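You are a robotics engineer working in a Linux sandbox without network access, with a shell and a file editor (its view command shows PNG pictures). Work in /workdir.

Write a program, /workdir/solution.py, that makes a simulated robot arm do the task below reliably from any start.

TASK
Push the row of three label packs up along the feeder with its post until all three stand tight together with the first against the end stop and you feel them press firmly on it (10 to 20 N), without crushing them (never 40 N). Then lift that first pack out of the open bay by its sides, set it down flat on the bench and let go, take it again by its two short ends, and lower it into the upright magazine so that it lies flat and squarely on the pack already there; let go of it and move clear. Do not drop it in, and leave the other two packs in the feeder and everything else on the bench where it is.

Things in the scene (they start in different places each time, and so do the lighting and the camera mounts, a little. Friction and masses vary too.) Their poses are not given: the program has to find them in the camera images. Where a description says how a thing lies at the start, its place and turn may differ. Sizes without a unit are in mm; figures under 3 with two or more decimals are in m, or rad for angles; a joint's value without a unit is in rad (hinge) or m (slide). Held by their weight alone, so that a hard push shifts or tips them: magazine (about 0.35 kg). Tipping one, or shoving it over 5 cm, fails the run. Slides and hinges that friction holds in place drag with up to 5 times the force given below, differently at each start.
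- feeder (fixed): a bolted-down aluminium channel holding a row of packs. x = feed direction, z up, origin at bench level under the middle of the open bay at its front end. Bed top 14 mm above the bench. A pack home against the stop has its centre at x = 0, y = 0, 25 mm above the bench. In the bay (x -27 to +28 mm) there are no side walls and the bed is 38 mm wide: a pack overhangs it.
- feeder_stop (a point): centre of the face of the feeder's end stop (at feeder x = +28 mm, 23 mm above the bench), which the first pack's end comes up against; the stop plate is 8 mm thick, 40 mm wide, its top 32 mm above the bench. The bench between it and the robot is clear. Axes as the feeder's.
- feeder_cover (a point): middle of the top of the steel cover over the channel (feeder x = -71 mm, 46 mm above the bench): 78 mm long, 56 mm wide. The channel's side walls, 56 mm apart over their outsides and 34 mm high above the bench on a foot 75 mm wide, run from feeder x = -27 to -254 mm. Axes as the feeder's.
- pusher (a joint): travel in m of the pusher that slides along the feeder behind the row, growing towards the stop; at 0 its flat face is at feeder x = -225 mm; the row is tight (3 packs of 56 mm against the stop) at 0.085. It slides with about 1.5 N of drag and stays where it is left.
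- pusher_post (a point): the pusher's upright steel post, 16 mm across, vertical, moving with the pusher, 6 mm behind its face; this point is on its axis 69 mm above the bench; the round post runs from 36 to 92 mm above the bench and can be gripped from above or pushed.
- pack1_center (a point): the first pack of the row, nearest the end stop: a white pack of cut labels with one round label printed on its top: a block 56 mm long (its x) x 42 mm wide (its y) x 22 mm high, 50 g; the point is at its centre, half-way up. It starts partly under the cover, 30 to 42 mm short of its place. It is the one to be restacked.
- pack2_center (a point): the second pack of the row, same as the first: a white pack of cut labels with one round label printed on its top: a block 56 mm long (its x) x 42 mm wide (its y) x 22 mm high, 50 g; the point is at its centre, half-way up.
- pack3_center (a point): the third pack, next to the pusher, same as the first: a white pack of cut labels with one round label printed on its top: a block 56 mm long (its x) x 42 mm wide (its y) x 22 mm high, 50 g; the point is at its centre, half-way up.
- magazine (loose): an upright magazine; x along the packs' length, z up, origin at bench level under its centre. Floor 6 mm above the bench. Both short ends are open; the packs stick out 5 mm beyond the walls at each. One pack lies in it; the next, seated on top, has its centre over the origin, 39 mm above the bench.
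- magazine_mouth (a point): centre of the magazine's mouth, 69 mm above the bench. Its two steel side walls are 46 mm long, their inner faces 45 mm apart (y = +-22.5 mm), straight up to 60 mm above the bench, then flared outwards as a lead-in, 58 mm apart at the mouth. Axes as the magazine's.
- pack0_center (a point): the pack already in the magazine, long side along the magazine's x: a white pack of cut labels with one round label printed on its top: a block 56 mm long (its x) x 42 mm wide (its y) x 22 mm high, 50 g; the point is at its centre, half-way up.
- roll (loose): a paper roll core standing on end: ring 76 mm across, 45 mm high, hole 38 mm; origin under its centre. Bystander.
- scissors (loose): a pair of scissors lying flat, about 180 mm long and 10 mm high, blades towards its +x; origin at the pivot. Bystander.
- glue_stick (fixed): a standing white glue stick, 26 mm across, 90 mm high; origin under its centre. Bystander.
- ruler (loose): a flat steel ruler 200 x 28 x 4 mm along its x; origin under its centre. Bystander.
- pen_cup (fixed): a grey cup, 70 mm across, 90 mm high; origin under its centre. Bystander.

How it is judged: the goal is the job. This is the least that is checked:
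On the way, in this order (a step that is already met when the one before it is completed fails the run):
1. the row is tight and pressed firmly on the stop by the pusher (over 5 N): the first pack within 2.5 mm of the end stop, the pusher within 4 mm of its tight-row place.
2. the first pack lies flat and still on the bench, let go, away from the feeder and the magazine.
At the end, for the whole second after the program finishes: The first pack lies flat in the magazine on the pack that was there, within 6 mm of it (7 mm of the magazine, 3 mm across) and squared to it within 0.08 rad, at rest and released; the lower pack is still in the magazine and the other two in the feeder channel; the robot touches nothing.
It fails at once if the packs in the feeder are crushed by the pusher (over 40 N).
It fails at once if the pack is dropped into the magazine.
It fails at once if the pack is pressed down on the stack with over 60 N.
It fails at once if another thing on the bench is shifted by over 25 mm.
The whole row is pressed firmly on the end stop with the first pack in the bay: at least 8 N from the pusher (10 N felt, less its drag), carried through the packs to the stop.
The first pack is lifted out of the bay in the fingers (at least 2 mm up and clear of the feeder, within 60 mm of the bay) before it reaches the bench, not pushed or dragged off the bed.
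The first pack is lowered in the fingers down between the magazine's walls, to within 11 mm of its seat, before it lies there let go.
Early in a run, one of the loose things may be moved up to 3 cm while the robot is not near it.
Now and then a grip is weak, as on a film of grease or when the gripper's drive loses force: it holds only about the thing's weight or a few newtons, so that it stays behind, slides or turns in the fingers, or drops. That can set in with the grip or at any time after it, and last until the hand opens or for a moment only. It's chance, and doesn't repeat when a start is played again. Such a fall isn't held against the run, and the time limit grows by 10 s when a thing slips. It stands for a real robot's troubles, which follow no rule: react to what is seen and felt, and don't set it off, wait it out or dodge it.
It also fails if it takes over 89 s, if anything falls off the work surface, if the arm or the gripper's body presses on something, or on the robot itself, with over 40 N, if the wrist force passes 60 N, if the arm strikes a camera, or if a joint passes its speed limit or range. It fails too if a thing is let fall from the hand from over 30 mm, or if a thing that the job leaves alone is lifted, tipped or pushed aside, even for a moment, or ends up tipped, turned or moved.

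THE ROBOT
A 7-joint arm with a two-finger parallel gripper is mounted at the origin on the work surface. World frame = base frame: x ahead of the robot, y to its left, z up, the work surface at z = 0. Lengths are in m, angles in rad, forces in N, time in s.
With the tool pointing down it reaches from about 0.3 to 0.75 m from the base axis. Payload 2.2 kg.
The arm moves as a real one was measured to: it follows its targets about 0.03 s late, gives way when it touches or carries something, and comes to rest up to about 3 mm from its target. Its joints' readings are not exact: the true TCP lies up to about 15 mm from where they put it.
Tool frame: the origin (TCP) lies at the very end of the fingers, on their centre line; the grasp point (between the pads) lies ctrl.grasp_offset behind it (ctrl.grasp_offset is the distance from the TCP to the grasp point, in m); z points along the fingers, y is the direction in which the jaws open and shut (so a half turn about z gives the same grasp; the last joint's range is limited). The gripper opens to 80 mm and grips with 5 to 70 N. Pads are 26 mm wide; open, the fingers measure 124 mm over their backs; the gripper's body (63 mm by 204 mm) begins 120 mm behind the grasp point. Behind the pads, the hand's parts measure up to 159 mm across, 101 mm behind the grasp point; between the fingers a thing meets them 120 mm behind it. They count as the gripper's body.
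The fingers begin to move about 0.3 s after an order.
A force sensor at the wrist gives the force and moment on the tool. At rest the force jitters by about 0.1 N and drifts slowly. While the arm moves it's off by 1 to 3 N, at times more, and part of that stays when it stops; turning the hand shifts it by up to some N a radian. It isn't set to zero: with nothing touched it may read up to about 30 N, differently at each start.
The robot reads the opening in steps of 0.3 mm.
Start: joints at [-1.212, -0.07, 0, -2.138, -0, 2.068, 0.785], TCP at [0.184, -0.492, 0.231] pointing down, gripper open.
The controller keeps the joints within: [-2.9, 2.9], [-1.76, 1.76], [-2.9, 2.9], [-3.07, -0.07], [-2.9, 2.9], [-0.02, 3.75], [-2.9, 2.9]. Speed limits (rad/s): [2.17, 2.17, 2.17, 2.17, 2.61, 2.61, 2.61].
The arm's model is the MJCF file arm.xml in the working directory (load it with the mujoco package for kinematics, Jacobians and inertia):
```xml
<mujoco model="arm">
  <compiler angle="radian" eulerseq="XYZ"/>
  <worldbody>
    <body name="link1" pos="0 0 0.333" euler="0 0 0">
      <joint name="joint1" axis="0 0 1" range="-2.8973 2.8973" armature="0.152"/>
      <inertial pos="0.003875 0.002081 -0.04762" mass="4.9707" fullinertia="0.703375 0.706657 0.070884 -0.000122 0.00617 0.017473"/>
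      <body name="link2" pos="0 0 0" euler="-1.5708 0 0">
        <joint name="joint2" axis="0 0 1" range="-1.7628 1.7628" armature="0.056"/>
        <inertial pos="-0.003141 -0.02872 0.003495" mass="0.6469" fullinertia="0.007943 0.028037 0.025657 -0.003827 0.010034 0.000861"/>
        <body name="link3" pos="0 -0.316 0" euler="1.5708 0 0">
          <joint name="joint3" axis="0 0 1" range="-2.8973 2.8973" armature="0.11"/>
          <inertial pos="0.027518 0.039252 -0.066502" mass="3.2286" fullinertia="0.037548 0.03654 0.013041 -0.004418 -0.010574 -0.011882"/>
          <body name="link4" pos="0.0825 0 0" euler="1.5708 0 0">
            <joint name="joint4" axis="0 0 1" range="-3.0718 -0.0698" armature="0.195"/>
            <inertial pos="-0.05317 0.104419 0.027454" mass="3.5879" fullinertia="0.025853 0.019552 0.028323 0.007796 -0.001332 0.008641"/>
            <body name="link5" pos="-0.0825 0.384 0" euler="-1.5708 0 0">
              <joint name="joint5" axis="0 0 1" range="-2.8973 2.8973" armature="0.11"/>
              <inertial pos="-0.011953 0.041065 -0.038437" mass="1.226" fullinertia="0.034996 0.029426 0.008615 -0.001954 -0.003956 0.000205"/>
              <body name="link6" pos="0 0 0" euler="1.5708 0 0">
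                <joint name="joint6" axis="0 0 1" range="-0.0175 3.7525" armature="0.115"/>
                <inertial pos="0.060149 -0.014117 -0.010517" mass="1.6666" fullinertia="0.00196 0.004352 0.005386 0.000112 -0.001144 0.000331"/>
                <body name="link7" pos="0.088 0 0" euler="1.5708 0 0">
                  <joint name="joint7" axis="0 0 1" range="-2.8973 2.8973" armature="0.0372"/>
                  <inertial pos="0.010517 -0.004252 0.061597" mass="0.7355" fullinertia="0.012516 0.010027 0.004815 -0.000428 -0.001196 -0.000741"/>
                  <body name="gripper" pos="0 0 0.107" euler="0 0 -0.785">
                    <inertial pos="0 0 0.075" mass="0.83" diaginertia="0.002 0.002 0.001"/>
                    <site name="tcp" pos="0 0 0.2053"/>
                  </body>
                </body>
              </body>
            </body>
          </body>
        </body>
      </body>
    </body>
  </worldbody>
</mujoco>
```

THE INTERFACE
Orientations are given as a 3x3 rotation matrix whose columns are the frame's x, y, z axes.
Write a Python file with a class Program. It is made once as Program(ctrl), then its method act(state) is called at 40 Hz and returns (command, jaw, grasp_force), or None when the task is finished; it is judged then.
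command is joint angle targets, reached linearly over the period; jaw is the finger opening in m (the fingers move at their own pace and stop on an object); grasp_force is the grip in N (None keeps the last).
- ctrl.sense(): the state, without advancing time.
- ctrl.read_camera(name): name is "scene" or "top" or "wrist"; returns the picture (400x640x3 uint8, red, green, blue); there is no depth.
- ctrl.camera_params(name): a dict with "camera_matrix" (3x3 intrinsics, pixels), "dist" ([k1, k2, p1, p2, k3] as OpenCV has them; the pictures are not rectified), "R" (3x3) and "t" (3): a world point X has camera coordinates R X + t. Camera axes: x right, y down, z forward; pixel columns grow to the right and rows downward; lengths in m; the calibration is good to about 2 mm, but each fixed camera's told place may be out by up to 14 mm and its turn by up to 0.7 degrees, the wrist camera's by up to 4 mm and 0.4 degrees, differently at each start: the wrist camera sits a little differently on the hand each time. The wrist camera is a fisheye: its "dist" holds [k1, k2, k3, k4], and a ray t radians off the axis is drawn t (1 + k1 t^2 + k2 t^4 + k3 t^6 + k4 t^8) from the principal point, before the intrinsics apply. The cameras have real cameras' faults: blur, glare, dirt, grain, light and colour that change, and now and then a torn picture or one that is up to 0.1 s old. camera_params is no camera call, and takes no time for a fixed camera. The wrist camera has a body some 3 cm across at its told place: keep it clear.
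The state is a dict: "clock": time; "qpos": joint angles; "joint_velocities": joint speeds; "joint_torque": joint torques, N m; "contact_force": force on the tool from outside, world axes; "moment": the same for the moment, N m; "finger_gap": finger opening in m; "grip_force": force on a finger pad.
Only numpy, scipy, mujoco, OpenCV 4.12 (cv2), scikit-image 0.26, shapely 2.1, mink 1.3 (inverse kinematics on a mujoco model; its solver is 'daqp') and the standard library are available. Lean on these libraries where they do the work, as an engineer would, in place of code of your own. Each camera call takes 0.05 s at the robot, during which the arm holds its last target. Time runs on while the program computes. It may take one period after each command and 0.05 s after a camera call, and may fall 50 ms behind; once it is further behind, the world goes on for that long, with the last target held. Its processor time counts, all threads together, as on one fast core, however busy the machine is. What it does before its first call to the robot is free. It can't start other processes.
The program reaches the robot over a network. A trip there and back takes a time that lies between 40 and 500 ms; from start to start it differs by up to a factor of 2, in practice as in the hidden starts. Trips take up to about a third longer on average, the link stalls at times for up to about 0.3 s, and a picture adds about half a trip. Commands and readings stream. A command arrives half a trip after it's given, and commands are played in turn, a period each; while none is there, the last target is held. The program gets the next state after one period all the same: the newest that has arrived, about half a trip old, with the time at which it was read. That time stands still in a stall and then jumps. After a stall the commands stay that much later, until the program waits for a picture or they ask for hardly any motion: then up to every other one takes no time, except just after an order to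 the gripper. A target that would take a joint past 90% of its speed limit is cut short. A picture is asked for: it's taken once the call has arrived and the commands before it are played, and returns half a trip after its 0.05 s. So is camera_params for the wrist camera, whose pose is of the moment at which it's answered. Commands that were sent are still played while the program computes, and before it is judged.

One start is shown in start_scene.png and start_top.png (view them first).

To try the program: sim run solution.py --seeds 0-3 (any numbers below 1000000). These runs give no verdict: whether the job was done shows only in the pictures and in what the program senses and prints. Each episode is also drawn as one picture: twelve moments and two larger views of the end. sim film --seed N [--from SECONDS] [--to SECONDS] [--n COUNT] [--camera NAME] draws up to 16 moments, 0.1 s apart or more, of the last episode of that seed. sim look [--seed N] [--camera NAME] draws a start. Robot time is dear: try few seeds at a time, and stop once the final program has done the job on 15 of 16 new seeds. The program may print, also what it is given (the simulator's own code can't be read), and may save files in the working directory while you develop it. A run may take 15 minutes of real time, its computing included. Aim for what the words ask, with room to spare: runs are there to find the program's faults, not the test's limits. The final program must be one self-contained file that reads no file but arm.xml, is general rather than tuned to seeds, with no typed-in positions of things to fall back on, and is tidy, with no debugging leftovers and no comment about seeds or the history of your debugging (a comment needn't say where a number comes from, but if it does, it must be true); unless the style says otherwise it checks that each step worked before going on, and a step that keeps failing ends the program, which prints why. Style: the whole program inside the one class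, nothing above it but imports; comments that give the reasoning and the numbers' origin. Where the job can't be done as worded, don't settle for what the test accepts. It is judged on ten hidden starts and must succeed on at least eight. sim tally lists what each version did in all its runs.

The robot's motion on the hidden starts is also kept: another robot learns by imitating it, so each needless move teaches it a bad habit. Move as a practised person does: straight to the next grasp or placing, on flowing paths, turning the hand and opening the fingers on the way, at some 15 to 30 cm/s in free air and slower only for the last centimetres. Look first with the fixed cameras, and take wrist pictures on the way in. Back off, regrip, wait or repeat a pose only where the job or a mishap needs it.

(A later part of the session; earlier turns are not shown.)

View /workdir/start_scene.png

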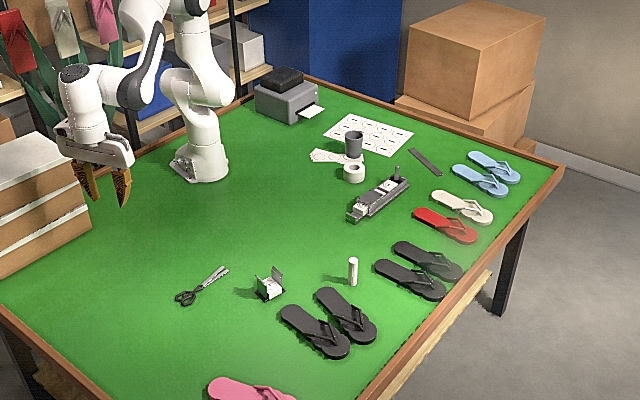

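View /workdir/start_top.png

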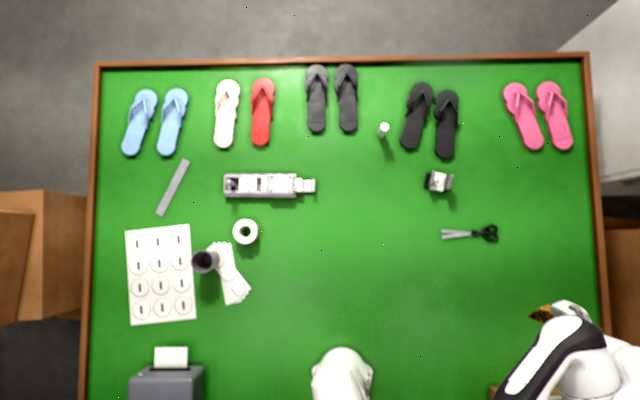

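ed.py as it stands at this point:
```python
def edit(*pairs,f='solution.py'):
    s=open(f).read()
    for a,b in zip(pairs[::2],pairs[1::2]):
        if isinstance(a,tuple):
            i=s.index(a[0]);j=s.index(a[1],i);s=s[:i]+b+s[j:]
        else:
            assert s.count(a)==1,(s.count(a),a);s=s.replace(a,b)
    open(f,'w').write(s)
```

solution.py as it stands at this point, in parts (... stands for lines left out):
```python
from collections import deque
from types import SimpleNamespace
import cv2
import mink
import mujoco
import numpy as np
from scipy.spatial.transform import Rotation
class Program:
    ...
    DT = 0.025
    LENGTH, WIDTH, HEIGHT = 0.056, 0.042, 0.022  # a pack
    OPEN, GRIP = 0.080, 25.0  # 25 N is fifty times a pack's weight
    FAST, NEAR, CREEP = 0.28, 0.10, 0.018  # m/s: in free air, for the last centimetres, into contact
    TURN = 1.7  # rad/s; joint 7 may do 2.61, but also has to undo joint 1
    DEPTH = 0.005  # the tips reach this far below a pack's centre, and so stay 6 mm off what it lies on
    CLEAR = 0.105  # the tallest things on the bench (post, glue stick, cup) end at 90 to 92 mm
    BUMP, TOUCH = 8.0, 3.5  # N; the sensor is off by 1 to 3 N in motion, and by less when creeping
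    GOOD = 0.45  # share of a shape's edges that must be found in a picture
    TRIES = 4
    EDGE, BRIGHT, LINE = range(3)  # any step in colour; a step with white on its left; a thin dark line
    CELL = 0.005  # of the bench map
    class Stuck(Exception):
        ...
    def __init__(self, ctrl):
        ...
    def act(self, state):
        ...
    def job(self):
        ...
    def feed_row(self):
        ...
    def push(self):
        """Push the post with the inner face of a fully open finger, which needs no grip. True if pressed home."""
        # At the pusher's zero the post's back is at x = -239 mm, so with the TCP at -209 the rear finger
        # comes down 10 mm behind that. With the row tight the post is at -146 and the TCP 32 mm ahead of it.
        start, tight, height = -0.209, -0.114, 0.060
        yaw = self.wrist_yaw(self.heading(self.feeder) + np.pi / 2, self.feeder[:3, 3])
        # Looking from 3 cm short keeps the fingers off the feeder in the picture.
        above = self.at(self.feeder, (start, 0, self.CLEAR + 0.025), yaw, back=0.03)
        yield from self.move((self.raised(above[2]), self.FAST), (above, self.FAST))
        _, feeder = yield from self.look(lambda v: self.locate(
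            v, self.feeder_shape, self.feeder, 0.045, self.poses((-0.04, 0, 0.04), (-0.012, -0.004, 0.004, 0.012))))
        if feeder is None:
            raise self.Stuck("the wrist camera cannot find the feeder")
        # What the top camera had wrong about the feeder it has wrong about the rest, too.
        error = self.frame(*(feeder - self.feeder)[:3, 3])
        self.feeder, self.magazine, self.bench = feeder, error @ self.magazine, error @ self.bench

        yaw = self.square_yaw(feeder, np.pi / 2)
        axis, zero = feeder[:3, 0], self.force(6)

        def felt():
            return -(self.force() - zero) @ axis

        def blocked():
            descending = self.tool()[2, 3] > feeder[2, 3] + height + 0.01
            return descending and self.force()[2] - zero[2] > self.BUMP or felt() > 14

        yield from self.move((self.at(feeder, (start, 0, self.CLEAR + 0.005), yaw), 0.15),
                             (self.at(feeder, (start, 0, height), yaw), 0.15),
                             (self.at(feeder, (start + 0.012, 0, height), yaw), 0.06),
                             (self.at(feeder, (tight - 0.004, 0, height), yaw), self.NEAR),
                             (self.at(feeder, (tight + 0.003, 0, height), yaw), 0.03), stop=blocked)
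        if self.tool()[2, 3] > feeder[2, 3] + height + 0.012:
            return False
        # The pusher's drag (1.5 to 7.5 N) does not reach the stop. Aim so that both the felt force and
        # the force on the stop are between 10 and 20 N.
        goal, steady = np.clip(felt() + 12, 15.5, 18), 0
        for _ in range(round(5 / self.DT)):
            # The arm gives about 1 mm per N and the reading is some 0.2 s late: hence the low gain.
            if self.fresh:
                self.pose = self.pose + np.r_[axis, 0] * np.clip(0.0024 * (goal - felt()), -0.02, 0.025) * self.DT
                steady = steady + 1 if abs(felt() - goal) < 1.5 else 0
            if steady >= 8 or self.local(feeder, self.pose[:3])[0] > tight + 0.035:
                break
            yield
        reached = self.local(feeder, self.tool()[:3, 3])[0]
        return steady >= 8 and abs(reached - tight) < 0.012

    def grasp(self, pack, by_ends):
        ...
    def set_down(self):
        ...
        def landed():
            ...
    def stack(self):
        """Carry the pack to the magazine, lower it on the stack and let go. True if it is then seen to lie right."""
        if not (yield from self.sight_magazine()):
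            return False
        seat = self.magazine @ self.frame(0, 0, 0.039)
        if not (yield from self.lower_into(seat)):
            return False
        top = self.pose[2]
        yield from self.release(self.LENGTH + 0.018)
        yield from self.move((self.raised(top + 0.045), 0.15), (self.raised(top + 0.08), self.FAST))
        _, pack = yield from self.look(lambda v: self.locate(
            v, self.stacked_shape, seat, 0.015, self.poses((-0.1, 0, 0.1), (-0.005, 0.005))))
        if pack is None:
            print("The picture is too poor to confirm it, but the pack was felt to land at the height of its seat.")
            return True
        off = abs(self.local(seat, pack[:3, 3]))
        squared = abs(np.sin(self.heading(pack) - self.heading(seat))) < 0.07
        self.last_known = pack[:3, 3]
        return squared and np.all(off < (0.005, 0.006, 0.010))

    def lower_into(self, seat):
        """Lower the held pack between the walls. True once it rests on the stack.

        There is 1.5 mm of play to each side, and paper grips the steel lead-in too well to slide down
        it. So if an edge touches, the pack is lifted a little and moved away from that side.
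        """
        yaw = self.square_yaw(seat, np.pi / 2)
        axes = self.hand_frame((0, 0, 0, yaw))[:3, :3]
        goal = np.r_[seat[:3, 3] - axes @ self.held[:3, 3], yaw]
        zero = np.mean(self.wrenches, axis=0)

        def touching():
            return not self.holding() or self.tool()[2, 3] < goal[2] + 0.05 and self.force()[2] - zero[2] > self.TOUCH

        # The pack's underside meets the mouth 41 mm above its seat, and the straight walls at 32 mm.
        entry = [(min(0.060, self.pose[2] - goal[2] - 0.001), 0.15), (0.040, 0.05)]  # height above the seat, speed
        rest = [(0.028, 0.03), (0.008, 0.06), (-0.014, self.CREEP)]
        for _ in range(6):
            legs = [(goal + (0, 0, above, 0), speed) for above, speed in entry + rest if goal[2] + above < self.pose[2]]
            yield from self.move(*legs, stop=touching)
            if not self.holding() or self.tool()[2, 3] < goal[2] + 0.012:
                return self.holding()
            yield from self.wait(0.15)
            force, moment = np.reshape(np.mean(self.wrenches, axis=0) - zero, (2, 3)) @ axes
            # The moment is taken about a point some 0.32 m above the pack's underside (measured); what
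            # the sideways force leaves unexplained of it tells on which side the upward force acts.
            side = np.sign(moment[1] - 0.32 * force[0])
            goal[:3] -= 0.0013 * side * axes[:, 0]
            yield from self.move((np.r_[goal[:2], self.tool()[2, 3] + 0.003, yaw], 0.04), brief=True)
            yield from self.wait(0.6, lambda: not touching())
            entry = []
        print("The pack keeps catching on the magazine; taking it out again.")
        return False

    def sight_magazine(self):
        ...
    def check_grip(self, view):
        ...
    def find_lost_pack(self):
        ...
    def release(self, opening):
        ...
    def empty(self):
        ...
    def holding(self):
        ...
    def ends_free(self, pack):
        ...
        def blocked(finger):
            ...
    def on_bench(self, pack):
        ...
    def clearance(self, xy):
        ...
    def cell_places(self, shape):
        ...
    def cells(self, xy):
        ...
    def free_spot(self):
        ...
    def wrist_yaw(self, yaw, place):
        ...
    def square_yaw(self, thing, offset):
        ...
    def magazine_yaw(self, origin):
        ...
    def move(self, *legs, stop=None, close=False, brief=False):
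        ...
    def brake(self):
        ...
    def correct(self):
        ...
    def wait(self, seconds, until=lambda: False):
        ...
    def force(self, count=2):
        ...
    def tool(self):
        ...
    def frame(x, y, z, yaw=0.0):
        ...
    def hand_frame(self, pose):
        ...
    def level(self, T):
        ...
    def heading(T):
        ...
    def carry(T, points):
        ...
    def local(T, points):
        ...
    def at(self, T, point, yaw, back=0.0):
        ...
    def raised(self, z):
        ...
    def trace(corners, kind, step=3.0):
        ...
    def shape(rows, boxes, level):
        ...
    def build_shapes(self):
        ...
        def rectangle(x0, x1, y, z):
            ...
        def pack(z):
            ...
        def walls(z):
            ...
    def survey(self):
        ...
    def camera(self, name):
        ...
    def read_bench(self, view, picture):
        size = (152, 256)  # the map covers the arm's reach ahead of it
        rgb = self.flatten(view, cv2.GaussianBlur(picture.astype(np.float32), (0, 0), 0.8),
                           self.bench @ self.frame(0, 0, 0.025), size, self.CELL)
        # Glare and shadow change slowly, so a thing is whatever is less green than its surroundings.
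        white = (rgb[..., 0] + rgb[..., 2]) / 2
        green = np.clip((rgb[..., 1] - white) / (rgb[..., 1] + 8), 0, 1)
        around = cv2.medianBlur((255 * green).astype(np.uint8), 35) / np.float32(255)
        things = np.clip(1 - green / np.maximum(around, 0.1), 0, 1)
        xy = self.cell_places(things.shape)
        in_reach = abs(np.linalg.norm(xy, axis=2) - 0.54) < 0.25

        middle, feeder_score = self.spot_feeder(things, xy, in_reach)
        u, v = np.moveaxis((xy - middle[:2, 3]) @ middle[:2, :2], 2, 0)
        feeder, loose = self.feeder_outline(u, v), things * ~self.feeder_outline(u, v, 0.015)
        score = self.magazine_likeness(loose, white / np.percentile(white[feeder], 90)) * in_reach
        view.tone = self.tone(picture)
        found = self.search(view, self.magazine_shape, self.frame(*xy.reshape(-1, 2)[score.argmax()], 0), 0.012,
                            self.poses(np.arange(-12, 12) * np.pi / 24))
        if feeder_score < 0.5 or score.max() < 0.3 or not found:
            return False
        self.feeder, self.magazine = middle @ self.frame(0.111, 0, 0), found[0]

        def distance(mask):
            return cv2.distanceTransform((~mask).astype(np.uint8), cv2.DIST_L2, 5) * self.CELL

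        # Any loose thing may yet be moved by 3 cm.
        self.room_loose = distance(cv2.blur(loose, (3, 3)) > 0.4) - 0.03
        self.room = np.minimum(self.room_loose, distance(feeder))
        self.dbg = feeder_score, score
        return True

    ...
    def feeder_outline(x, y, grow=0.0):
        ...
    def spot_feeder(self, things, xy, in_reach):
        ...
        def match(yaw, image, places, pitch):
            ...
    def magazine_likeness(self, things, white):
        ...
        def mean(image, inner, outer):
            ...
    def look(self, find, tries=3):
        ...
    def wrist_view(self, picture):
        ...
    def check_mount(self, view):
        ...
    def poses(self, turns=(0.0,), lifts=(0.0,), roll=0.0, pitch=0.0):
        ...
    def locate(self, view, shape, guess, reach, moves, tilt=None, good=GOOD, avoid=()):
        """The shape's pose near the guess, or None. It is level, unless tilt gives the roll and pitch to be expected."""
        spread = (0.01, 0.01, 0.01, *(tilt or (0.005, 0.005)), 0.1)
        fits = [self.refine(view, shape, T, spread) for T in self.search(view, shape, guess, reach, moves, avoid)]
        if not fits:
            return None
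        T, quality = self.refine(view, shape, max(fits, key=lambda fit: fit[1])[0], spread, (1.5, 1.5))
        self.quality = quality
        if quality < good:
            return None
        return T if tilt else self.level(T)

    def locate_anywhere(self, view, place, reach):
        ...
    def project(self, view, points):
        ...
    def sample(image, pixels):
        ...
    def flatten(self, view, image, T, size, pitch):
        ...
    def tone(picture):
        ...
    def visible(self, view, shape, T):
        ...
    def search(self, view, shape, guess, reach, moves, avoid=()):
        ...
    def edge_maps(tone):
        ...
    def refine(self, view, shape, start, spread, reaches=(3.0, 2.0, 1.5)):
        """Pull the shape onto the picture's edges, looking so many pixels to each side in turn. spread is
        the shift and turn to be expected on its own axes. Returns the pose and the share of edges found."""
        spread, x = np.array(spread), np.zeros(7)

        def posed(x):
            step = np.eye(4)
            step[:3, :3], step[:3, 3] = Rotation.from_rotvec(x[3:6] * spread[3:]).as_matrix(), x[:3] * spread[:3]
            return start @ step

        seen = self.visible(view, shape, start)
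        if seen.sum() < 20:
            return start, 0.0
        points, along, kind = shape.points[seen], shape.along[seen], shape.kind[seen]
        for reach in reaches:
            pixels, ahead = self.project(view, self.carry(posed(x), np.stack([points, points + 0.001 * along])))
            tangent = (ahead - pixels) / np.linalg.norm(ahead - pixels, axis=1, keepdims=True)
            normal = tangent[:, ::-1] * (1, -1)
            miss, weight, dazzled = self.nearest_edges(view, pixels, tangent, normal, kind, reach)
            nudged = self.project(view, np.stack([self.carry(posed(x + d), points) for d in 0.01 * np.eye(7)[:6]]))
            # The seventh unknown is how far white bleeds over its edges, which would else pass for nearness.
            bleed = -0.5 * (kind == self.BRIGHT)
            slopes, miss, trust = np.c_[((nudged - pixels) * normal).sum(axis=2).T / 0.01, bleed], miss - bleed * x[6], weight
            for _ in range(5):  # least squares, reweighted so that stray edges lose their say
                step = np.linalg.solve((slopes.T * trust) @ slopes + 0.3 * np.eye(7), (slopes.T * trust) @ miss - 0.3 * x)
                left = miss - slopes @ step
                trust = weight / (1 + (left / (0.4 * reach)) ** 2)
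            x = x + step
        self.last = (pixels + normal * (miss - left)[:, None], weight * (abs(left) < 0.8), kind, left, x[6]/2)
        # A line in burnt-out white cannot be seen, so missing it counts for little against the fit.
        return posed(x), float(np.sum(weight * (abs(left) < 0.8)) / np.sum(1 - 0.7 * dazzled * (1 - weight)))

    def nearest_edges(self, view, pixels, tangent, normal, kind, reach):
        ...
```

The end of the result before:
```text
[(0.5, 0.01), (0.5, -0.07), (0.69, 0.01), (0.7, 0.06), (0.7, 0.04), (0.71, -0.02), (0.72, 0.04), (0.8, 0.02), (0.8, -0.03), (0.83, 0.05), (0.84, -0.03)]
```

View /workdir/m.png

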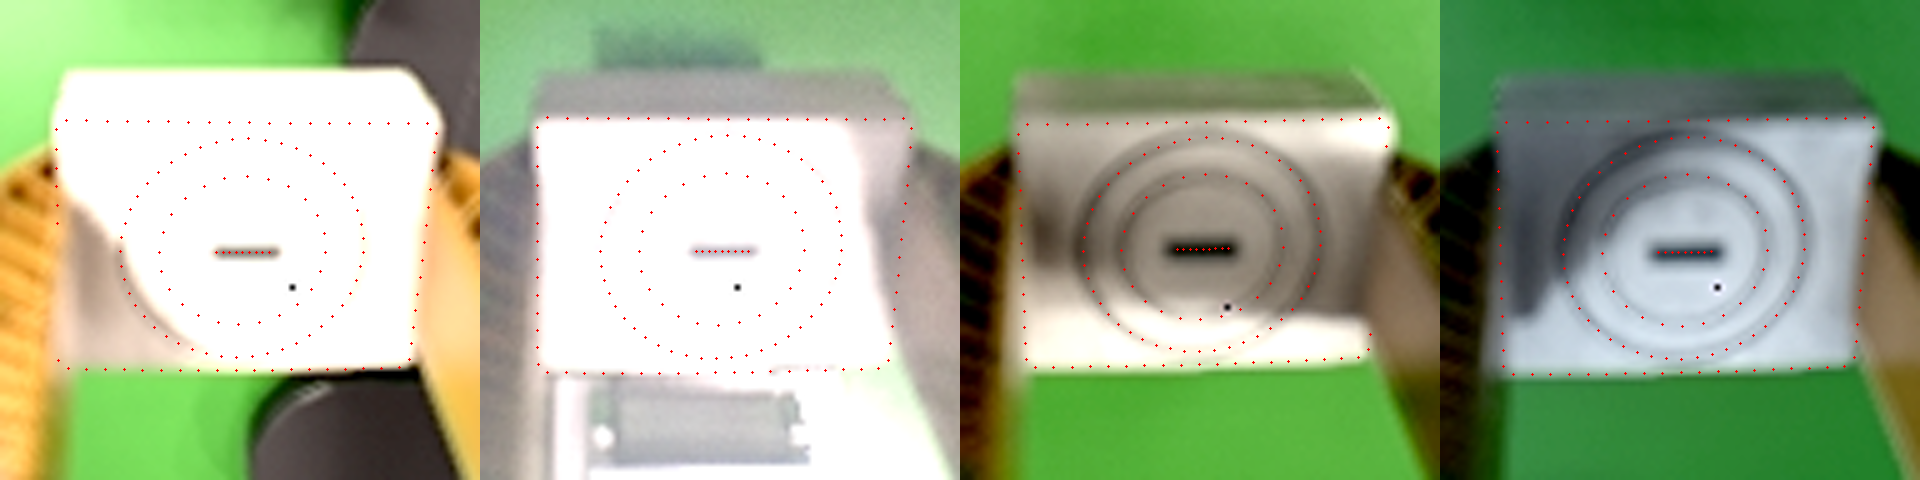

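```bash
cd /workdir; cat > e7.py <<'E'
from ed import edit
edit("        self.dbg = feeder_score, score\n","","        self.quality = quality\n","",
("        self.last = (","        # A line in burnt"),"",
'''        return steady >= 8 and abs(reached - tight) < 0.012''','''        print(f"Pushed with {felt():.0f} N, ending {1000 * (reached - tight):+.0f} mm from the tight row's place.")
        return steady >= 8 and abs(reached - tight) < 0.012''',
('''        off = abs(self.local(seat''','''    def lower_into'''),
'''        self.last_known = pack[:3, 3]
        off, turn = abs(self.local(seat, pack[:3, 3])), abs(np.sin(self.heading(pack) - self.heading(seat)))
        print(f"The pack is seen {np.round(1000 * off, 1)} mm (along, across, up) and {turn:.3f} rad from its seat.")
        return turn < 0.07 and np.all(off < (0.005, 0.006, 0.010))

''',
'''            yield from self.wait(0.15)
''','''            print("The pack touches the lead-in; easing it over.")
            yield from self.wait(0.15)
''')
edit("    def phase(","    def refine(s,*a):\n        r=super().refine(*a); s.quality=r[1]; return r\n    def phase(",f='wrap.txt')
E
python e7.py; sed -n 1,470p solution.py
```

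```text
from collections import deque
from types import SimpleNamespace

import cv2
import mink
import mujoco
import numpy as np
from scipy.spatial.transform import Rotation


class Program:
    """Feeds a row of label packs to the stop and restacks the first one in the magazine.

    The top camera gives rough places. Each approach then stops once for a wrist picture, to which the
    known shapes are fitted. That puts things in the frame of the joint readings, so the readings' error
    (up to 15 mm) drops out. Contact heights and the push are found by feel. The job is one generator,
    job(), which yields once per control period. A hand pose is (x, y, z, yaw), fingers pointing down.
    """

    DT = 0.025
    LENGTH, WIDTH, HEIGHT = 0.056, 0.042, 0.022  # a pack
    OPEN, GRIP = 0.080, 25.0  # 25 N is fifty times a pack's weight
    FAST, NEAR, CREEP = 0.28, 0.10, 0.018  # m/s: in free air, for the last centimetres, into contact
    TURN = 1.7  # rad/s; joint 7 may do 2.61, but also has to undo joint 1
    DEPTH = 0.005  # the tips reach this far below a pack's centre, and so stay 6 mm off what it lies on
    CLEAR = 0.105  # the tallest things on the bench (post, glue stick, cup) end at 90 to 92 mm
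    BUMP, TOUCH = 8.0, 3.5  # N; the sensor is off by 1 to 3 N in motion, and by less when creeping
    GOOD = 0.45  # share of a shape's edges that must be found in a picture
    TRIES = 4
    EDGE, BRIGHT, LINE = range(3)  # any step in colour; a step with white on its left; a thin dark line
    CELL = 0.005  # of the bench map

    class Stuck(Exception):
        """A step keeps failing."""

    def __init__(self, ctrl):
        self.ctrl = ctrl
        cv2.setNumThreads(1)
        self.model = mujoco.MjModel.from_xml_path("arm.xml")
        self.data = mujoco.MjData(self.model)
        self.ik = mink.Configuration(self.model)
        self.reach_task = mink.FrameTask("tcp", "site", position_cost=1.0, orientation_cost=0.5)
        # The spare freedom is used up by keeping joint 3 at zero, with the elbow up.
        self.elbow_task = mink.PostureTask(self.model, np.array([0, 0, 0.01, 0, 0, 0, 0]))
        self.elbow_task.set_target(np.zeros(7))
        # The big joints ring at about 18 rad/s (measured). Speed ramps one period long (0.35 s) leave
        # that unexcited; a second, shorter average softens the ramps' ends.
        self.ramp = np.convolve(np.ones(14) / 14, np.ones(8) / 8)
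        self.build_shapes()

        self.state = ctrl.sense()
        self.fresh = True  # false while the link stalls
        self.ik.update(self.state["qpos"])
        tool = self.tool()
        self.pose = np.r_[tool[:3, 3], self.heading(tool)]
        self.trail = deque([self.pose], maxlen=8)
        self.wrenches = deque(maxlen=6)
        self.trim = np.zeros(4)
        self.jaw = self.OPEN
        self.held = None  # the pack's pose in the tool frame
        self.span = 0.0  # its size between the fingers
        self.last_known = None  # where the pack was last seen or felt
        self.steps = self.job()

    def act(self, state):
        self.fresh, self.state = state["clock"] > self.state["clock"], state
        if self.holding():
            self.last_known = self.tool()[:3, 3]
        self.wrenches.append(np.r_[state["contact_force"], state["moment"]])
        try:
            next(self.steps)
        except StopIteration:
            return None
        except self.Stuck as reason:
            print(f"Stopped: {reason}.")
            return None
        self.trail.append(self.pose)
        self.reach_task.set_target(mink.SE3.from_matrix(self.hand_frame(self.pose + self.trim)))
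        for _ in range(2):
            step = mink.solve_ik(self.ik, [self.reach_task, self.elbow_task], 1.0, "daqp", damping=1e-6)
            self.ik.integrate_inplace(step, 1.0)
        return self.ik.q, self.jaw, self.GRIP

    # ------------------------------------------------------------------ the job

    def job(self):
        yield from self.survey()
        pack = yield from self.feed_row()
        rested = False  # whether the pack has lain on the bench yet
        for _ in range(2 * self.TRIES):
            rested = rested or self.on_bench(pack)
            by_ends = self.ends_free(pack)
            if (yield from self.grasp(pack, by_ends)):
                if rested and by_ends and (yield from self.stack()):
                    print("The pack lies on the stack.")
                    return
                # Also the cure for a pack that has turned in the fingers: the bench lays it flat again.
                pack = (yield from self.set_down()) if self.holding() else None
                if pack is not None:
                    rested = True
                    continue
            pack = yield from self.find_lost_pack()
        raise self.Stuck("the pack keeps getting away")

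    def feed_row(self):
        """Press the row on the stop; returns the first pack's pose, seen from above the bay."""
        for _ in range(self.TRIES):
            pressed = yield from self.push()
            yaw = self.wrist_yaw(self.heading(self.feeder) + np.pi, self.feeder[:3, 3])
            above = self.at(self.feeder, (-0.01, 0, 0.085), yaw)
            # The arm is sprung against the post: it eases off to 8 mm behind it as it starts to rise.
            eased = np.r_[self.tool()[:3, 3] - 0.008 * self.feeder[:3, 0], self.pose[3]]
            yield from self.move((eased, self.NEAR), (np.r_[eased[:2], self.feeder[2, 3] + self.CLEAR + 0.01, eased[3]], 0.18),
                                 (self.at(self.feeder, (-0.07, 0, self.CLEAR + 0.005), (self.pose[3] + yaw) / 2), self.FAST),
                                 (above, self.FAST))
            home = self.feeder @ self.frame(0, 0, 0.025)
            view, pack = yield from self.look(lambda v: self.locate(v, self.pack_shape, home, 0.02, self.poses(lifts=(-0.006, 0.006))))
            if pack is None:
                continue
            self.bench[2, 3] = self.magazine[2, 3] = pack[2, 3] - 0.025
            feeder = self.locate(view, self.feeder_shape, pack @ self.frame(0, 0, -0.025), 0.012, self.poses())
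            self.feeder = self.feeder if feeder is None else feeder
            # The push has already shown that the row is tight; the picture guards against a gross error.
            if pressed and abs(self.local(self.feeder, pack[:3, 3])[0]) < 0.01:
                return pack
        raise self.Stuck("the row does not come up tight against the stop")

    def push(self):
        """Push the post with the inner face of a fully open finger, which needs no grip. True if pressed home."""
        # At the pusher's zero the post's back is at x = -239 mm, so with the TCP at -209 the rear finger
        # comes down 10 mm behind that. With the row tight the post is at -146 and the TCP 32 mm ahead of it.
        start, tight, height = -0.209, -0.114, 0.060
        yaw = self.wrist_yaw(self.heading(self.feeder) + np.pi / 2, self.feeder[:3, 3])
        # Looking from 3 cm short keeps the fingers off the feeder in the picture.
        above = self.at(self.feeder, (start, 0, self.CLEAR + 0.025), yaw, back=0.03)
        yield from self.move((self.raised(above[2]), self.FAST), (above, self.FAST))
        _, feeder = yield from self.look(lambda v: self.locate(
            v, self.feeder_shape, self.feeder, 0.045, self.poses((-0.04, 0, 0.04), (-0.012, -0.004, 0.004, 0.012))))
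        if feeder is None:
            raise self.Stuck("the wrist camera cannot find the feeder")
        # What the top camera had wrong about the feeder it has wrong about the rest, too.
        error = self.frame(*(feeder - self.feeder)[:3, 3])
        self.feeder, self.magazine, self.bench = feeder, error @ self.magazine, error @ self.bench

        yaw = self.square_yaw(feeder, np.pi / 2)
        axis, zero = feeder[:3, 0], self.force(6)

        def felt():
            return -(self.force() - zero) @ axis

        def blocked():
            descending = self.tool()[2, 3] > feeder[2, 3] + height + 0.01
            return descending and self.force()[2] - zero[2] > self.BUMP or felt() > 14

        yield from self.move((self.at(feeder, (start, 0, self.CLEAR + 0.005), yaw), 0.15),
                             (self.at(feeder, (start, 0, height), yaw), 0.15),
                             (self.at(feeder, (start + 0.012, 0, height), yaw), 0.06),
                             (self.at(feeder, (tight - 0.004, 0, height), yaw), self.NEAR),
                             (self.at(feeder, (tight + 0.003, 0, height), yaw), 0.03), stop=blocked)
        if self.tool()[2, 3] > feeder[2, 3] + height + 0.012:
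            return False
        # The pusher's drag (1.5 to 7.5 N) does not reach the stop. Aim so that both the felt force and
        # the force on the stop are between 10 and 20 N.
        goal, steady = np.clip(felt() + 12, 15.5, 18), 0
        for _ in range(round(5 / self.DT)):
            # The arm gives about 1 mm per N and the reading is some 0.2 s late: hence the low gain.
            if self.fresh:
                self.pose = self.pose + np.r_[axis, 0] * np.clip(0.0024 * (goal - felt()), -0.02, 0.025) * self.DT
                steady = steady + 1 if abs(felt() - goal) < 1.5 else 0
            if steady >= 8 or self.local(feeder, self.pose[:3])[0] > tight + 0.035:
                break
            yield
        reached = self.local(feeder, self.tool()[:3, 3])[0]
        print(f"Pushed with {felt():.0f} N, ending {1000 * (reached - tight):+.0f} mm from the tight row's place.")
        return steady >= 8 and abs(reached - tight) < 0.012

    def grasp(self, pack, by_ends):
        """Come down on the pack from the pose it was seen from and close. True if it is firmly in the fingers."""
        self.span, self.last_known = self.LENGTH if by_ends else self.WIDTH, pack[:3, 3]
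        yaw = self.square_yaw(pack, np.pi / 2 if by_ends else 0)
        goal = np.r_[pack[:3, 3] - (0, 0, self.DEPTH), yaw]
        zero = self.force(6)
        self.jaw = min(self.span + 0.026, self.OPEN)
        # Any way across is made high up, so that the last 4 cm go straight down.
        over = np.r_[goal[:2], min(self.pose[2], goal[2] + 0.04 + 2 * np.linalg.norm((goal - self.pose)[:2])), yaw]
        # The fingers start 0.3 s after their order, so it is given just before the hand arrives.
        bumped = yield from self.move((over, 0.18), (goal, self.NEAR), close=True,
                                      stop=lambda: self.force()[2] - zero[2] > self.BUMP)
        if bumped:
            return False
        for _ in range(self.TRIES):
            self.jaw = 0.0
            yield from self.wait(1.5, lambda: self.state["grip_force"] > 0.5 or self.empty())
            yield from self.wait(0.35, lambda: self.state["grip_force"] > 0.6 * self.GRIP or self.empty())
            if self.empty():
                return False
            if self.state["grip_force"] > 5:
                self.held = np.linalg.inv(self.tool()) @ pack
                self.held[1, 3] = 0  # the fingers centre it
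                return True
            print("The grip feels weak; taking hold again.")
            yield from self.release(self.span + 0.012)
        return False

    def set_down(self):
        """Lay the held pack on a free patch of bench and turn the hand for its ends. Returns its pose, or None."""
        spot, height = self.free_spot()
        # The hand ends up across the magazine. Apart from the quarter turn between the two grips, the
        # turn needed for that is shared between the two carries.
        rest = self.magazine_yaw(spot) - self.pose[3]
        quarter = np.copysign(np.pi / 2, rest) if self.span == self.WIDTH else 0.0
        yaw = self.pose[3] + (rest - quarter) / 2
        under = self.held[2, 3] + self.HEIGHT / 2  # how far the pack's underside is beyond the tips
        down = np.r_[spot + (0, 0, under), yaw]
        top = max(down[2] + height, self.pose[2])
        zero = self.force(6)

        def landed():
            low = self.tool()[2, 3] < down[2] + 0.025
            return not self.holding() or low and self.force()[2] - zero[2] > self.TOUCH

        yield from self.move((self.raised(top), 0.12), (np.r_[down[:2], top - 0.008, yaw], self.FAST),
                             (down + (0, 0, 0.009, 0), 0.12), (down - (0, 0, 0.015, 0), self.CREEP), stop=landed)
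        if not self.holding():
            return None
        pack = self.level(self.tool() @ self.held)
        yield from self.release(self.OPEN)
        yield from self.move((self.raised(self.pose[2] + 0.025), 0.15),
                             (np.r_[pack[:2, 3], self.pose[2] + 0.045, yaw + quarter], self.FAST))
        _, pack = yield from self.look(lambda v: self.locate(
            v, self.pack_shape, pack, 0.02, self.poses((-0.15, 0, 0.15), (-0.012, -0.006, 0))))
        return pack

    def stack(self):
        """Carry the pack to the magazine, lower it on the stack and let go. True if it is then seen to lie right."""
        if not (yield from self.sight_magazine()):
            return False
        seat = self.magazine @ self.frame(0, 0, 0.039)
        if not (yield from self.lower_into(seat)):
            return False
        top = self.pose[2]
        yield from self.release(self.LENGTH + 0.018)
        yield from self.move((self.raised(top + 0.045), 0.15), (self.raised(top + 0.08), self.FAST))
        _, pack = yield from self.look(lambda v: self.locate(
            v, self.stacked_shape, seat, 0.015, self.poses((-0.1, 0, 0.1), (-0.005, 0.005))))
        if pack is None:
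            print("The picture is too poor to confirm it, but the pack was felt to land at the height of its seat.")
            return True
        self.last_known = pack[:3, 3]
        off, turn = abs(self.local(seat, pack[:3, 3])), abs(np.sin(self.heading(pack) - self.heading(seat)))
        print(f"The pack is seen {np.round(1000 * off, 1)} mm (along, across, up) and {turn:.3f} rad from its seat.")
        return turn < 0.07 and np.all(off < (0.005, 0.006, 0.010))

    def lower_into(self, seat):
        """Lower the held pack between the walls. True once it rests on the stack.

        There is 1.5 mm of play to each side, and paper grips the steel lead-in too well to slide down
        it. So if an edge touches, the pack is lifted a little and moved away from that side.
        """
        yaw = self.square_yaw(seat, np.pi / 2)
        axes = self.hand_frame((0, 0, 0, yaw))[:3, :3]
        goal = np.r_[seat[:3, 3] - axes @ self.held[:3, 3], yaw]
        zero = np.mean(self.wrenches, axis=0)

        def touching():
            return not self.holding() or self.tool()[2, 3] < goal[2] + 0.05 and self.force()[2] - zero[2] > self.TOUCH

        # The pack's underside meets the mouth 41 mm above its seat, and the straight walls at 32 mm.
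        entry = [(min(0.060, self.pose[2] - goal[2] - 0.001), 0.15), (0.040, 0.05)]  # height above the seat, speed
        rest = [(0.028, 0.03), (0.008, 0.06), (-0.014, self.CREEP)]
        for _ in range(6):
            legs = [(goal + (0, 0, above, 0), speed) for above, speed in entry + rest if goal[2] + above < self.pose[2]]
            yield from self.move(*legs, stop=touching)
            if not self.holding() or self.tool()[2, 3] < goal[2] + 0.012:
                return self.holding()
            print("The pack touches the lead-in; easing it over.")
            yield from self.wait(0.15)
            force, moment = np.reshape(np.mean(self.wrenches, axis=0) - zero, (2, 3)) @ axes
            # The moment is taken about a point some 0.32 m above the pack's underside (measured); what
            # the sideways force leaves unexplained of it tells on which side the upward force acts.
            side = np.sign(moment[1] - 0.32 * force[0])
            goal[:3] -= 0.0013 * side * axes[:, 0]
            yield from self.move((np.r_[goal[:2], self.tool()[2, 3] + 0.003, yaw], 0.04), brief=True)
            yield from self.wait(0.6, lambda: not touching())
            entry = []
        print("The pack keeps catching on the magazine; taking it out again.")
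        return False

    def sight_magazine(self):
        """Carry the pack to just short of the magazine and find both in one picture, so that the camera's
        mounting error is the same in both and cancels. False if the pack is lost or no longer sits well."""
        back = 0.06  # from here the camera looks straight down between the walls, past the pack
        for _ in range(self.TRIES):
            above = self.at(self.magazine, (0, 0, self.CLEAR), self.square_yaw(self.magazine, np.pi / 2), back)
            way = above - self.pose
            share = min(0.5, 0.05 / (np.linalg.norm(way[:2]) + 1e-6))
            climbed = np.r_[self.pose[:2] + share * way[:2], above[2], self.pose[3] + share * way[3]]
            lift = 0.015 if self.clearance(self.pose[:2]) > 0.08 else max(way[2] - 0.01, 0)
            if (yield from self.move((self.pose + (0, 0, lift, 0), 0.15), (climbed, self.FAST), (above, self.FAST),
                                     stop=lambda: not self.holding())):
                return False
            view, magazine = yield from self.look(lambda v: self.locate(
                v, self.magazine_shape, self.magazine, 0.05, self.poses(np.arange(-12, 12) * np.pi / 24)))
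            if not self.holding():
                return False
            if magazine is None:
                back += 0.03
                continue
            self.magazine = magazine
            x, y, _ = self.local(view.tool, magazine[:3, 3])
            if x > 0.035 and abs(y) < 0.05 and abs(np.cos(self.heading(magazine) - self.pose[3])) < 0.5:
                return self.check_grip(view)
        raise self.Stuck("the wrist camera cannot find the magazine")

    def check_grip(self, view):
        """Measure how the pack sits in the fingers. False if it has turned, or hangs by its edge."""
        view.blockers = view.blockers[:1]
        expected = self.level(view.tool @ self.held)
        # So near the camera, glare often washes the label out; the outline will do, as the place is known.
        pack = self.locate(view, self.pack_shape, expected, 0.012, self.poses(lifts=(0, -0.008)), tilt=(0.05, 0.005), good=0.3)
        if pack is None:
            return False
        # Rolled by 0.145 rad, a 42 x 22 mm pack would fill the 45 mm between the walls.
        flat = abs(pack[2, 1]) < 0.1
        if flat:  # taken as level, it is placed more exactly
            pack, _ = self.refine(view, self.pack_shape, self.level(pack), (0.003, 0.003, 0.003, 0.005, 0.005, 0.02), (1.5, 1.5))
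            if np.linalg.norm((pack - expected)[:3, 3]) < 0.005:  # it has not moved: two measurements of one thing
                pack[:3, 3] = (pack + expected)[:3, 3] / 2
        self.held = np.linalg.inv(view.tool) @ pack
        return flat and self.held[2, 3] < 0.005

    def find_lost_pack(self):
        """Open the hand, rise, and look for the pack around the place where it got away."""
        print("The pack is not where it should be; looking for it.")
        if self.held is not None:
            # It may only have shifted, and been caught again: then it must not be let go of in the air.
            yield from self.wait(0.6, lambda: self.empty() or self.holding())
            pack = (yield from self.set_down()) if self.holding() else None
            if pack is not None:
                return pack
        if not self.empty():
            yield from self.release(self.OPEN)
        self.held, self.jaw = None, self.OPEN
        place = self.frame(*self.last_known[:2], self.bench[2, 3])
        for wider in (0.0, 0.04, 0.08):
            above = self.at(place, (0, 0, self.CLEAR + 0.01 + wider), self.pose[3], back=wider)
            yield from self.move((self.raised(place[2, 3] + self.CLEAR - 0.01), 0.18), (above, self.FAST))
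            _, pack = yield from self.look(lambda v: self.locate_anywhere(v, place, 0.07 + wider), tries=1)
            if pack is None:
                continue
            if wider == 0 and np.linalg.norm((pack - place)[:2, 3]) < 0.05:
                return pack
            # Seen only from afar, it gets a second look on the way in.
            yaw = self.square_yaw(pack, np.pi / 2 if self.ends_free(pack) else 0)
            yield from self.move((np.r_[pack[:2, 3], place[2, 3] + self.CLEAR, yaw], self.FAST))
            _, pack = yield from self.look(lambda v: self.locate_anywhere(v, pack, 0.02))
            if pack is not None:
                return pack
        raise self.Stuck("the pack is nowhere to be seen with its label up")

    def release(self, opening):
        """Take the load off and open the fingers."""
        self.held, self.jaw = None, opening
        yield from self.move((self.raised(self.tool()[2, 3]), 0.05), brief=True)
        if not (yield from self.wait(2.0, lambda: self.state["finger_gap"] > self.span + 0.003)):
            raise self.Stuck("the fingers do not open")

    def empty(self):
        return self.state["finger_gap"] < 0.015  # less than any side of a pack

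    def holding(self):
        if self.held is None or self.empty():
            return False
        return abs(self.state["finger_gap"] - self.span) < 0.005 or self.state["grip_force"] > 1

    def ends_free(self, pack):
        """Whether the fingers can come down at the pack's ends, or at least meet less there than at its sides."""
        def blocked(finger):
            points = self.carry(pack, np.concatenate([finger, finger * (-1, -1, 1)]))
            return sum(np.all((boxes.min(axis=1) - 0.002 < p) & (p < boxes.max(axis=1) + 0.002), axis=1).any()
                       for T, boxes in ((self.feeder, self.feeder_shape.boxes), (self.magazine, self.magazine_shape.boxes))
                       for p in self.local(T, points))

        sweep = np.array([(out, across, 0) for out in (0.003, 0.008, 0.013, 0.018) for across in (-0.012, 0, 0.012)])
        return blocked(sweep + (self.LENGTH / 2, 0, 0)) <= blocked(sweep[:, [1, 0, 2]] + (0, self.WIDTH / 2, 0))

    def on_bench(self, pack):
        return pack[2, 3] - self.bench[2, 3] < 0.022 and self.clearance(pack[:2, 3]) > 0.095

    # ------------------------------------------------------------------ choosing places and turns

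    def clearance(self, xy):
        return self.sample(self.room, self.cells(np.reshape(xy, (1, 1, 2))))[0, 0]

    def cell_places(self, shape):
        return (np.dstack(np.indices(shape)[::-1]) - (np.array(shape[::-1]) - 1) / 2) * self.CELL + self.bench[:2, 3]

    def cells(self, xy):
        return (xy - self.bench[:2, 3]) / self.CELL + (np.array(self.room.shape[::-1]) - 1) / 2

    def free_spot(self):
        """The free patch of bench that makes the way to the magazine shortest, and how high to carry to it."""
        xy = self.cell_places(self.room.shape)
        here, radius = self.pose[:2], np.linalg.norm(xy, axis=2)
        way = 1.2 * np.linalg.norm(xy - here, axis=2) + np.linalg.norm(xy - self.magazine[:2, 3], axis=2)
        # The open fingers sweep a radius of 62 mm; 105 mm leaves room for the map's error.
        cost = way + 20 * np.maximum(0.105 - self.room, 0) + 20 * np.maximum(abs(radius - 0.51) - 0.15, 0)
        spot = xy.reshape(-1, 2)[np.argmin(cost)]
        if self.clearance(spot) < 0.075:
            raise self.Stuck("there is no free patch of bench")
        # A low carry (the feeder's cover is 46 mm high) makes for a short fall, if the way is free.
        free = self.sample(self.room_loose, self.cells(np.linspace(here, spot, 20)[None])).min() > 0.05
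        return np.r_[spot, self.bench[2, 3]], 0.055 if free else self.CLEAR

    def wrist_yaw(self, yaw, place):
        """That yaw if joint 7 can take it there, else the same grasp half a turn away."""
        bearing = np.arctan2(place[1], place[0])
        joint = (np.pi / 4 + bearing - yaw + np.pi) % (2 * np.pi) - np.pi  # with joints 3 and 5 at zero
        if abs(joint) > 2.7:
            joint -= np.copysign(np.pi, joint)
        return np.pi / 4 + bearing - joint

    def square_yaw(self, thing, offset):
        """The yaw nearest the hand's that is turned by offset from the thing's x axis."""
        turn = (self.heading(thing) + offset - self.pose[3] + np.pi / 2) % np.pi - np.pi / 2
        return self.wrist_yaw(self.pose[3] + turn, thing[:3, 3])

    def magazine_yaw(self, origin):
        """Jaws along the magazine, with the camera leading on the way there from origin."""
        side = np.copysign(np.pi / 2, -self.local(self.magazine, origin)[1])
        return self.wrist_yaw(self.heading(self.magazine) + side, self.magazine[:3, 3])

    # ------------------------------------------------------------------ motion

    def move(self, *legs, stop=None, close=False, brief=False):
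        """Follow (pose, speed) legs as one flowing motion. Returns True if stop() cut it short."""
        corners, times = [self.pose], [0.0]
        for pose, speed in legs:
            step = pose - corners[-1]
            times.append(times[-1] + max(np.linalg.norm(step[:3]) / speed, abs(step[3]) / self.TURN, 1e-6))
            corners.append(pose)
        ramp = np.ones(4) / 4 if brief else self.ramp
        clock = np.arange(2 - len(ramp), times[-1] / self.DT + len(ramp)) * self.DT
        path = np.transpose([np.convolve(np.interp(clock, times, axis), ramp, "valid") for axis in np.transpose(corners)])
        for i, pose in enumerate(path):
            if stop and stop():
                yield from self.brake()
                return True
            if close and len(path) - i <= 12:
                self.jaw = 0.0
            self.pose = pose
            self.correct()
            yield
        return False

    def brake(self):
        step = self.trail[-1] - self.trail[-2]
        for share in np.linspace(1, 0, int(np.linalg.norm(step[:3]) / self.DT ** 2) + 2)[1:-1]:  # 1 m/s^2
            self.pose = self.pose + share * step
            yield

    def correct(self):
        """Joint friction leaves the hand a millimetre or two off its line: trim that out while it goes straight down."""
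        drift = self.pose - self.trail[0]
        if np.linalg.norm(drift[:2]) < 0.0015 and drift[2] < -0.002:
            self.trim[:2] = np.clip(self.trim[:2] + 0.08 * (self.pose[:2] - self.tool()[:2, 3]), -0.003, 0.003)
        elif np.linalg.norm(drift[:2]) > 0.01:
            self.trim *= 0.9

    def wait(self, seconds, until=lambda: False):
```

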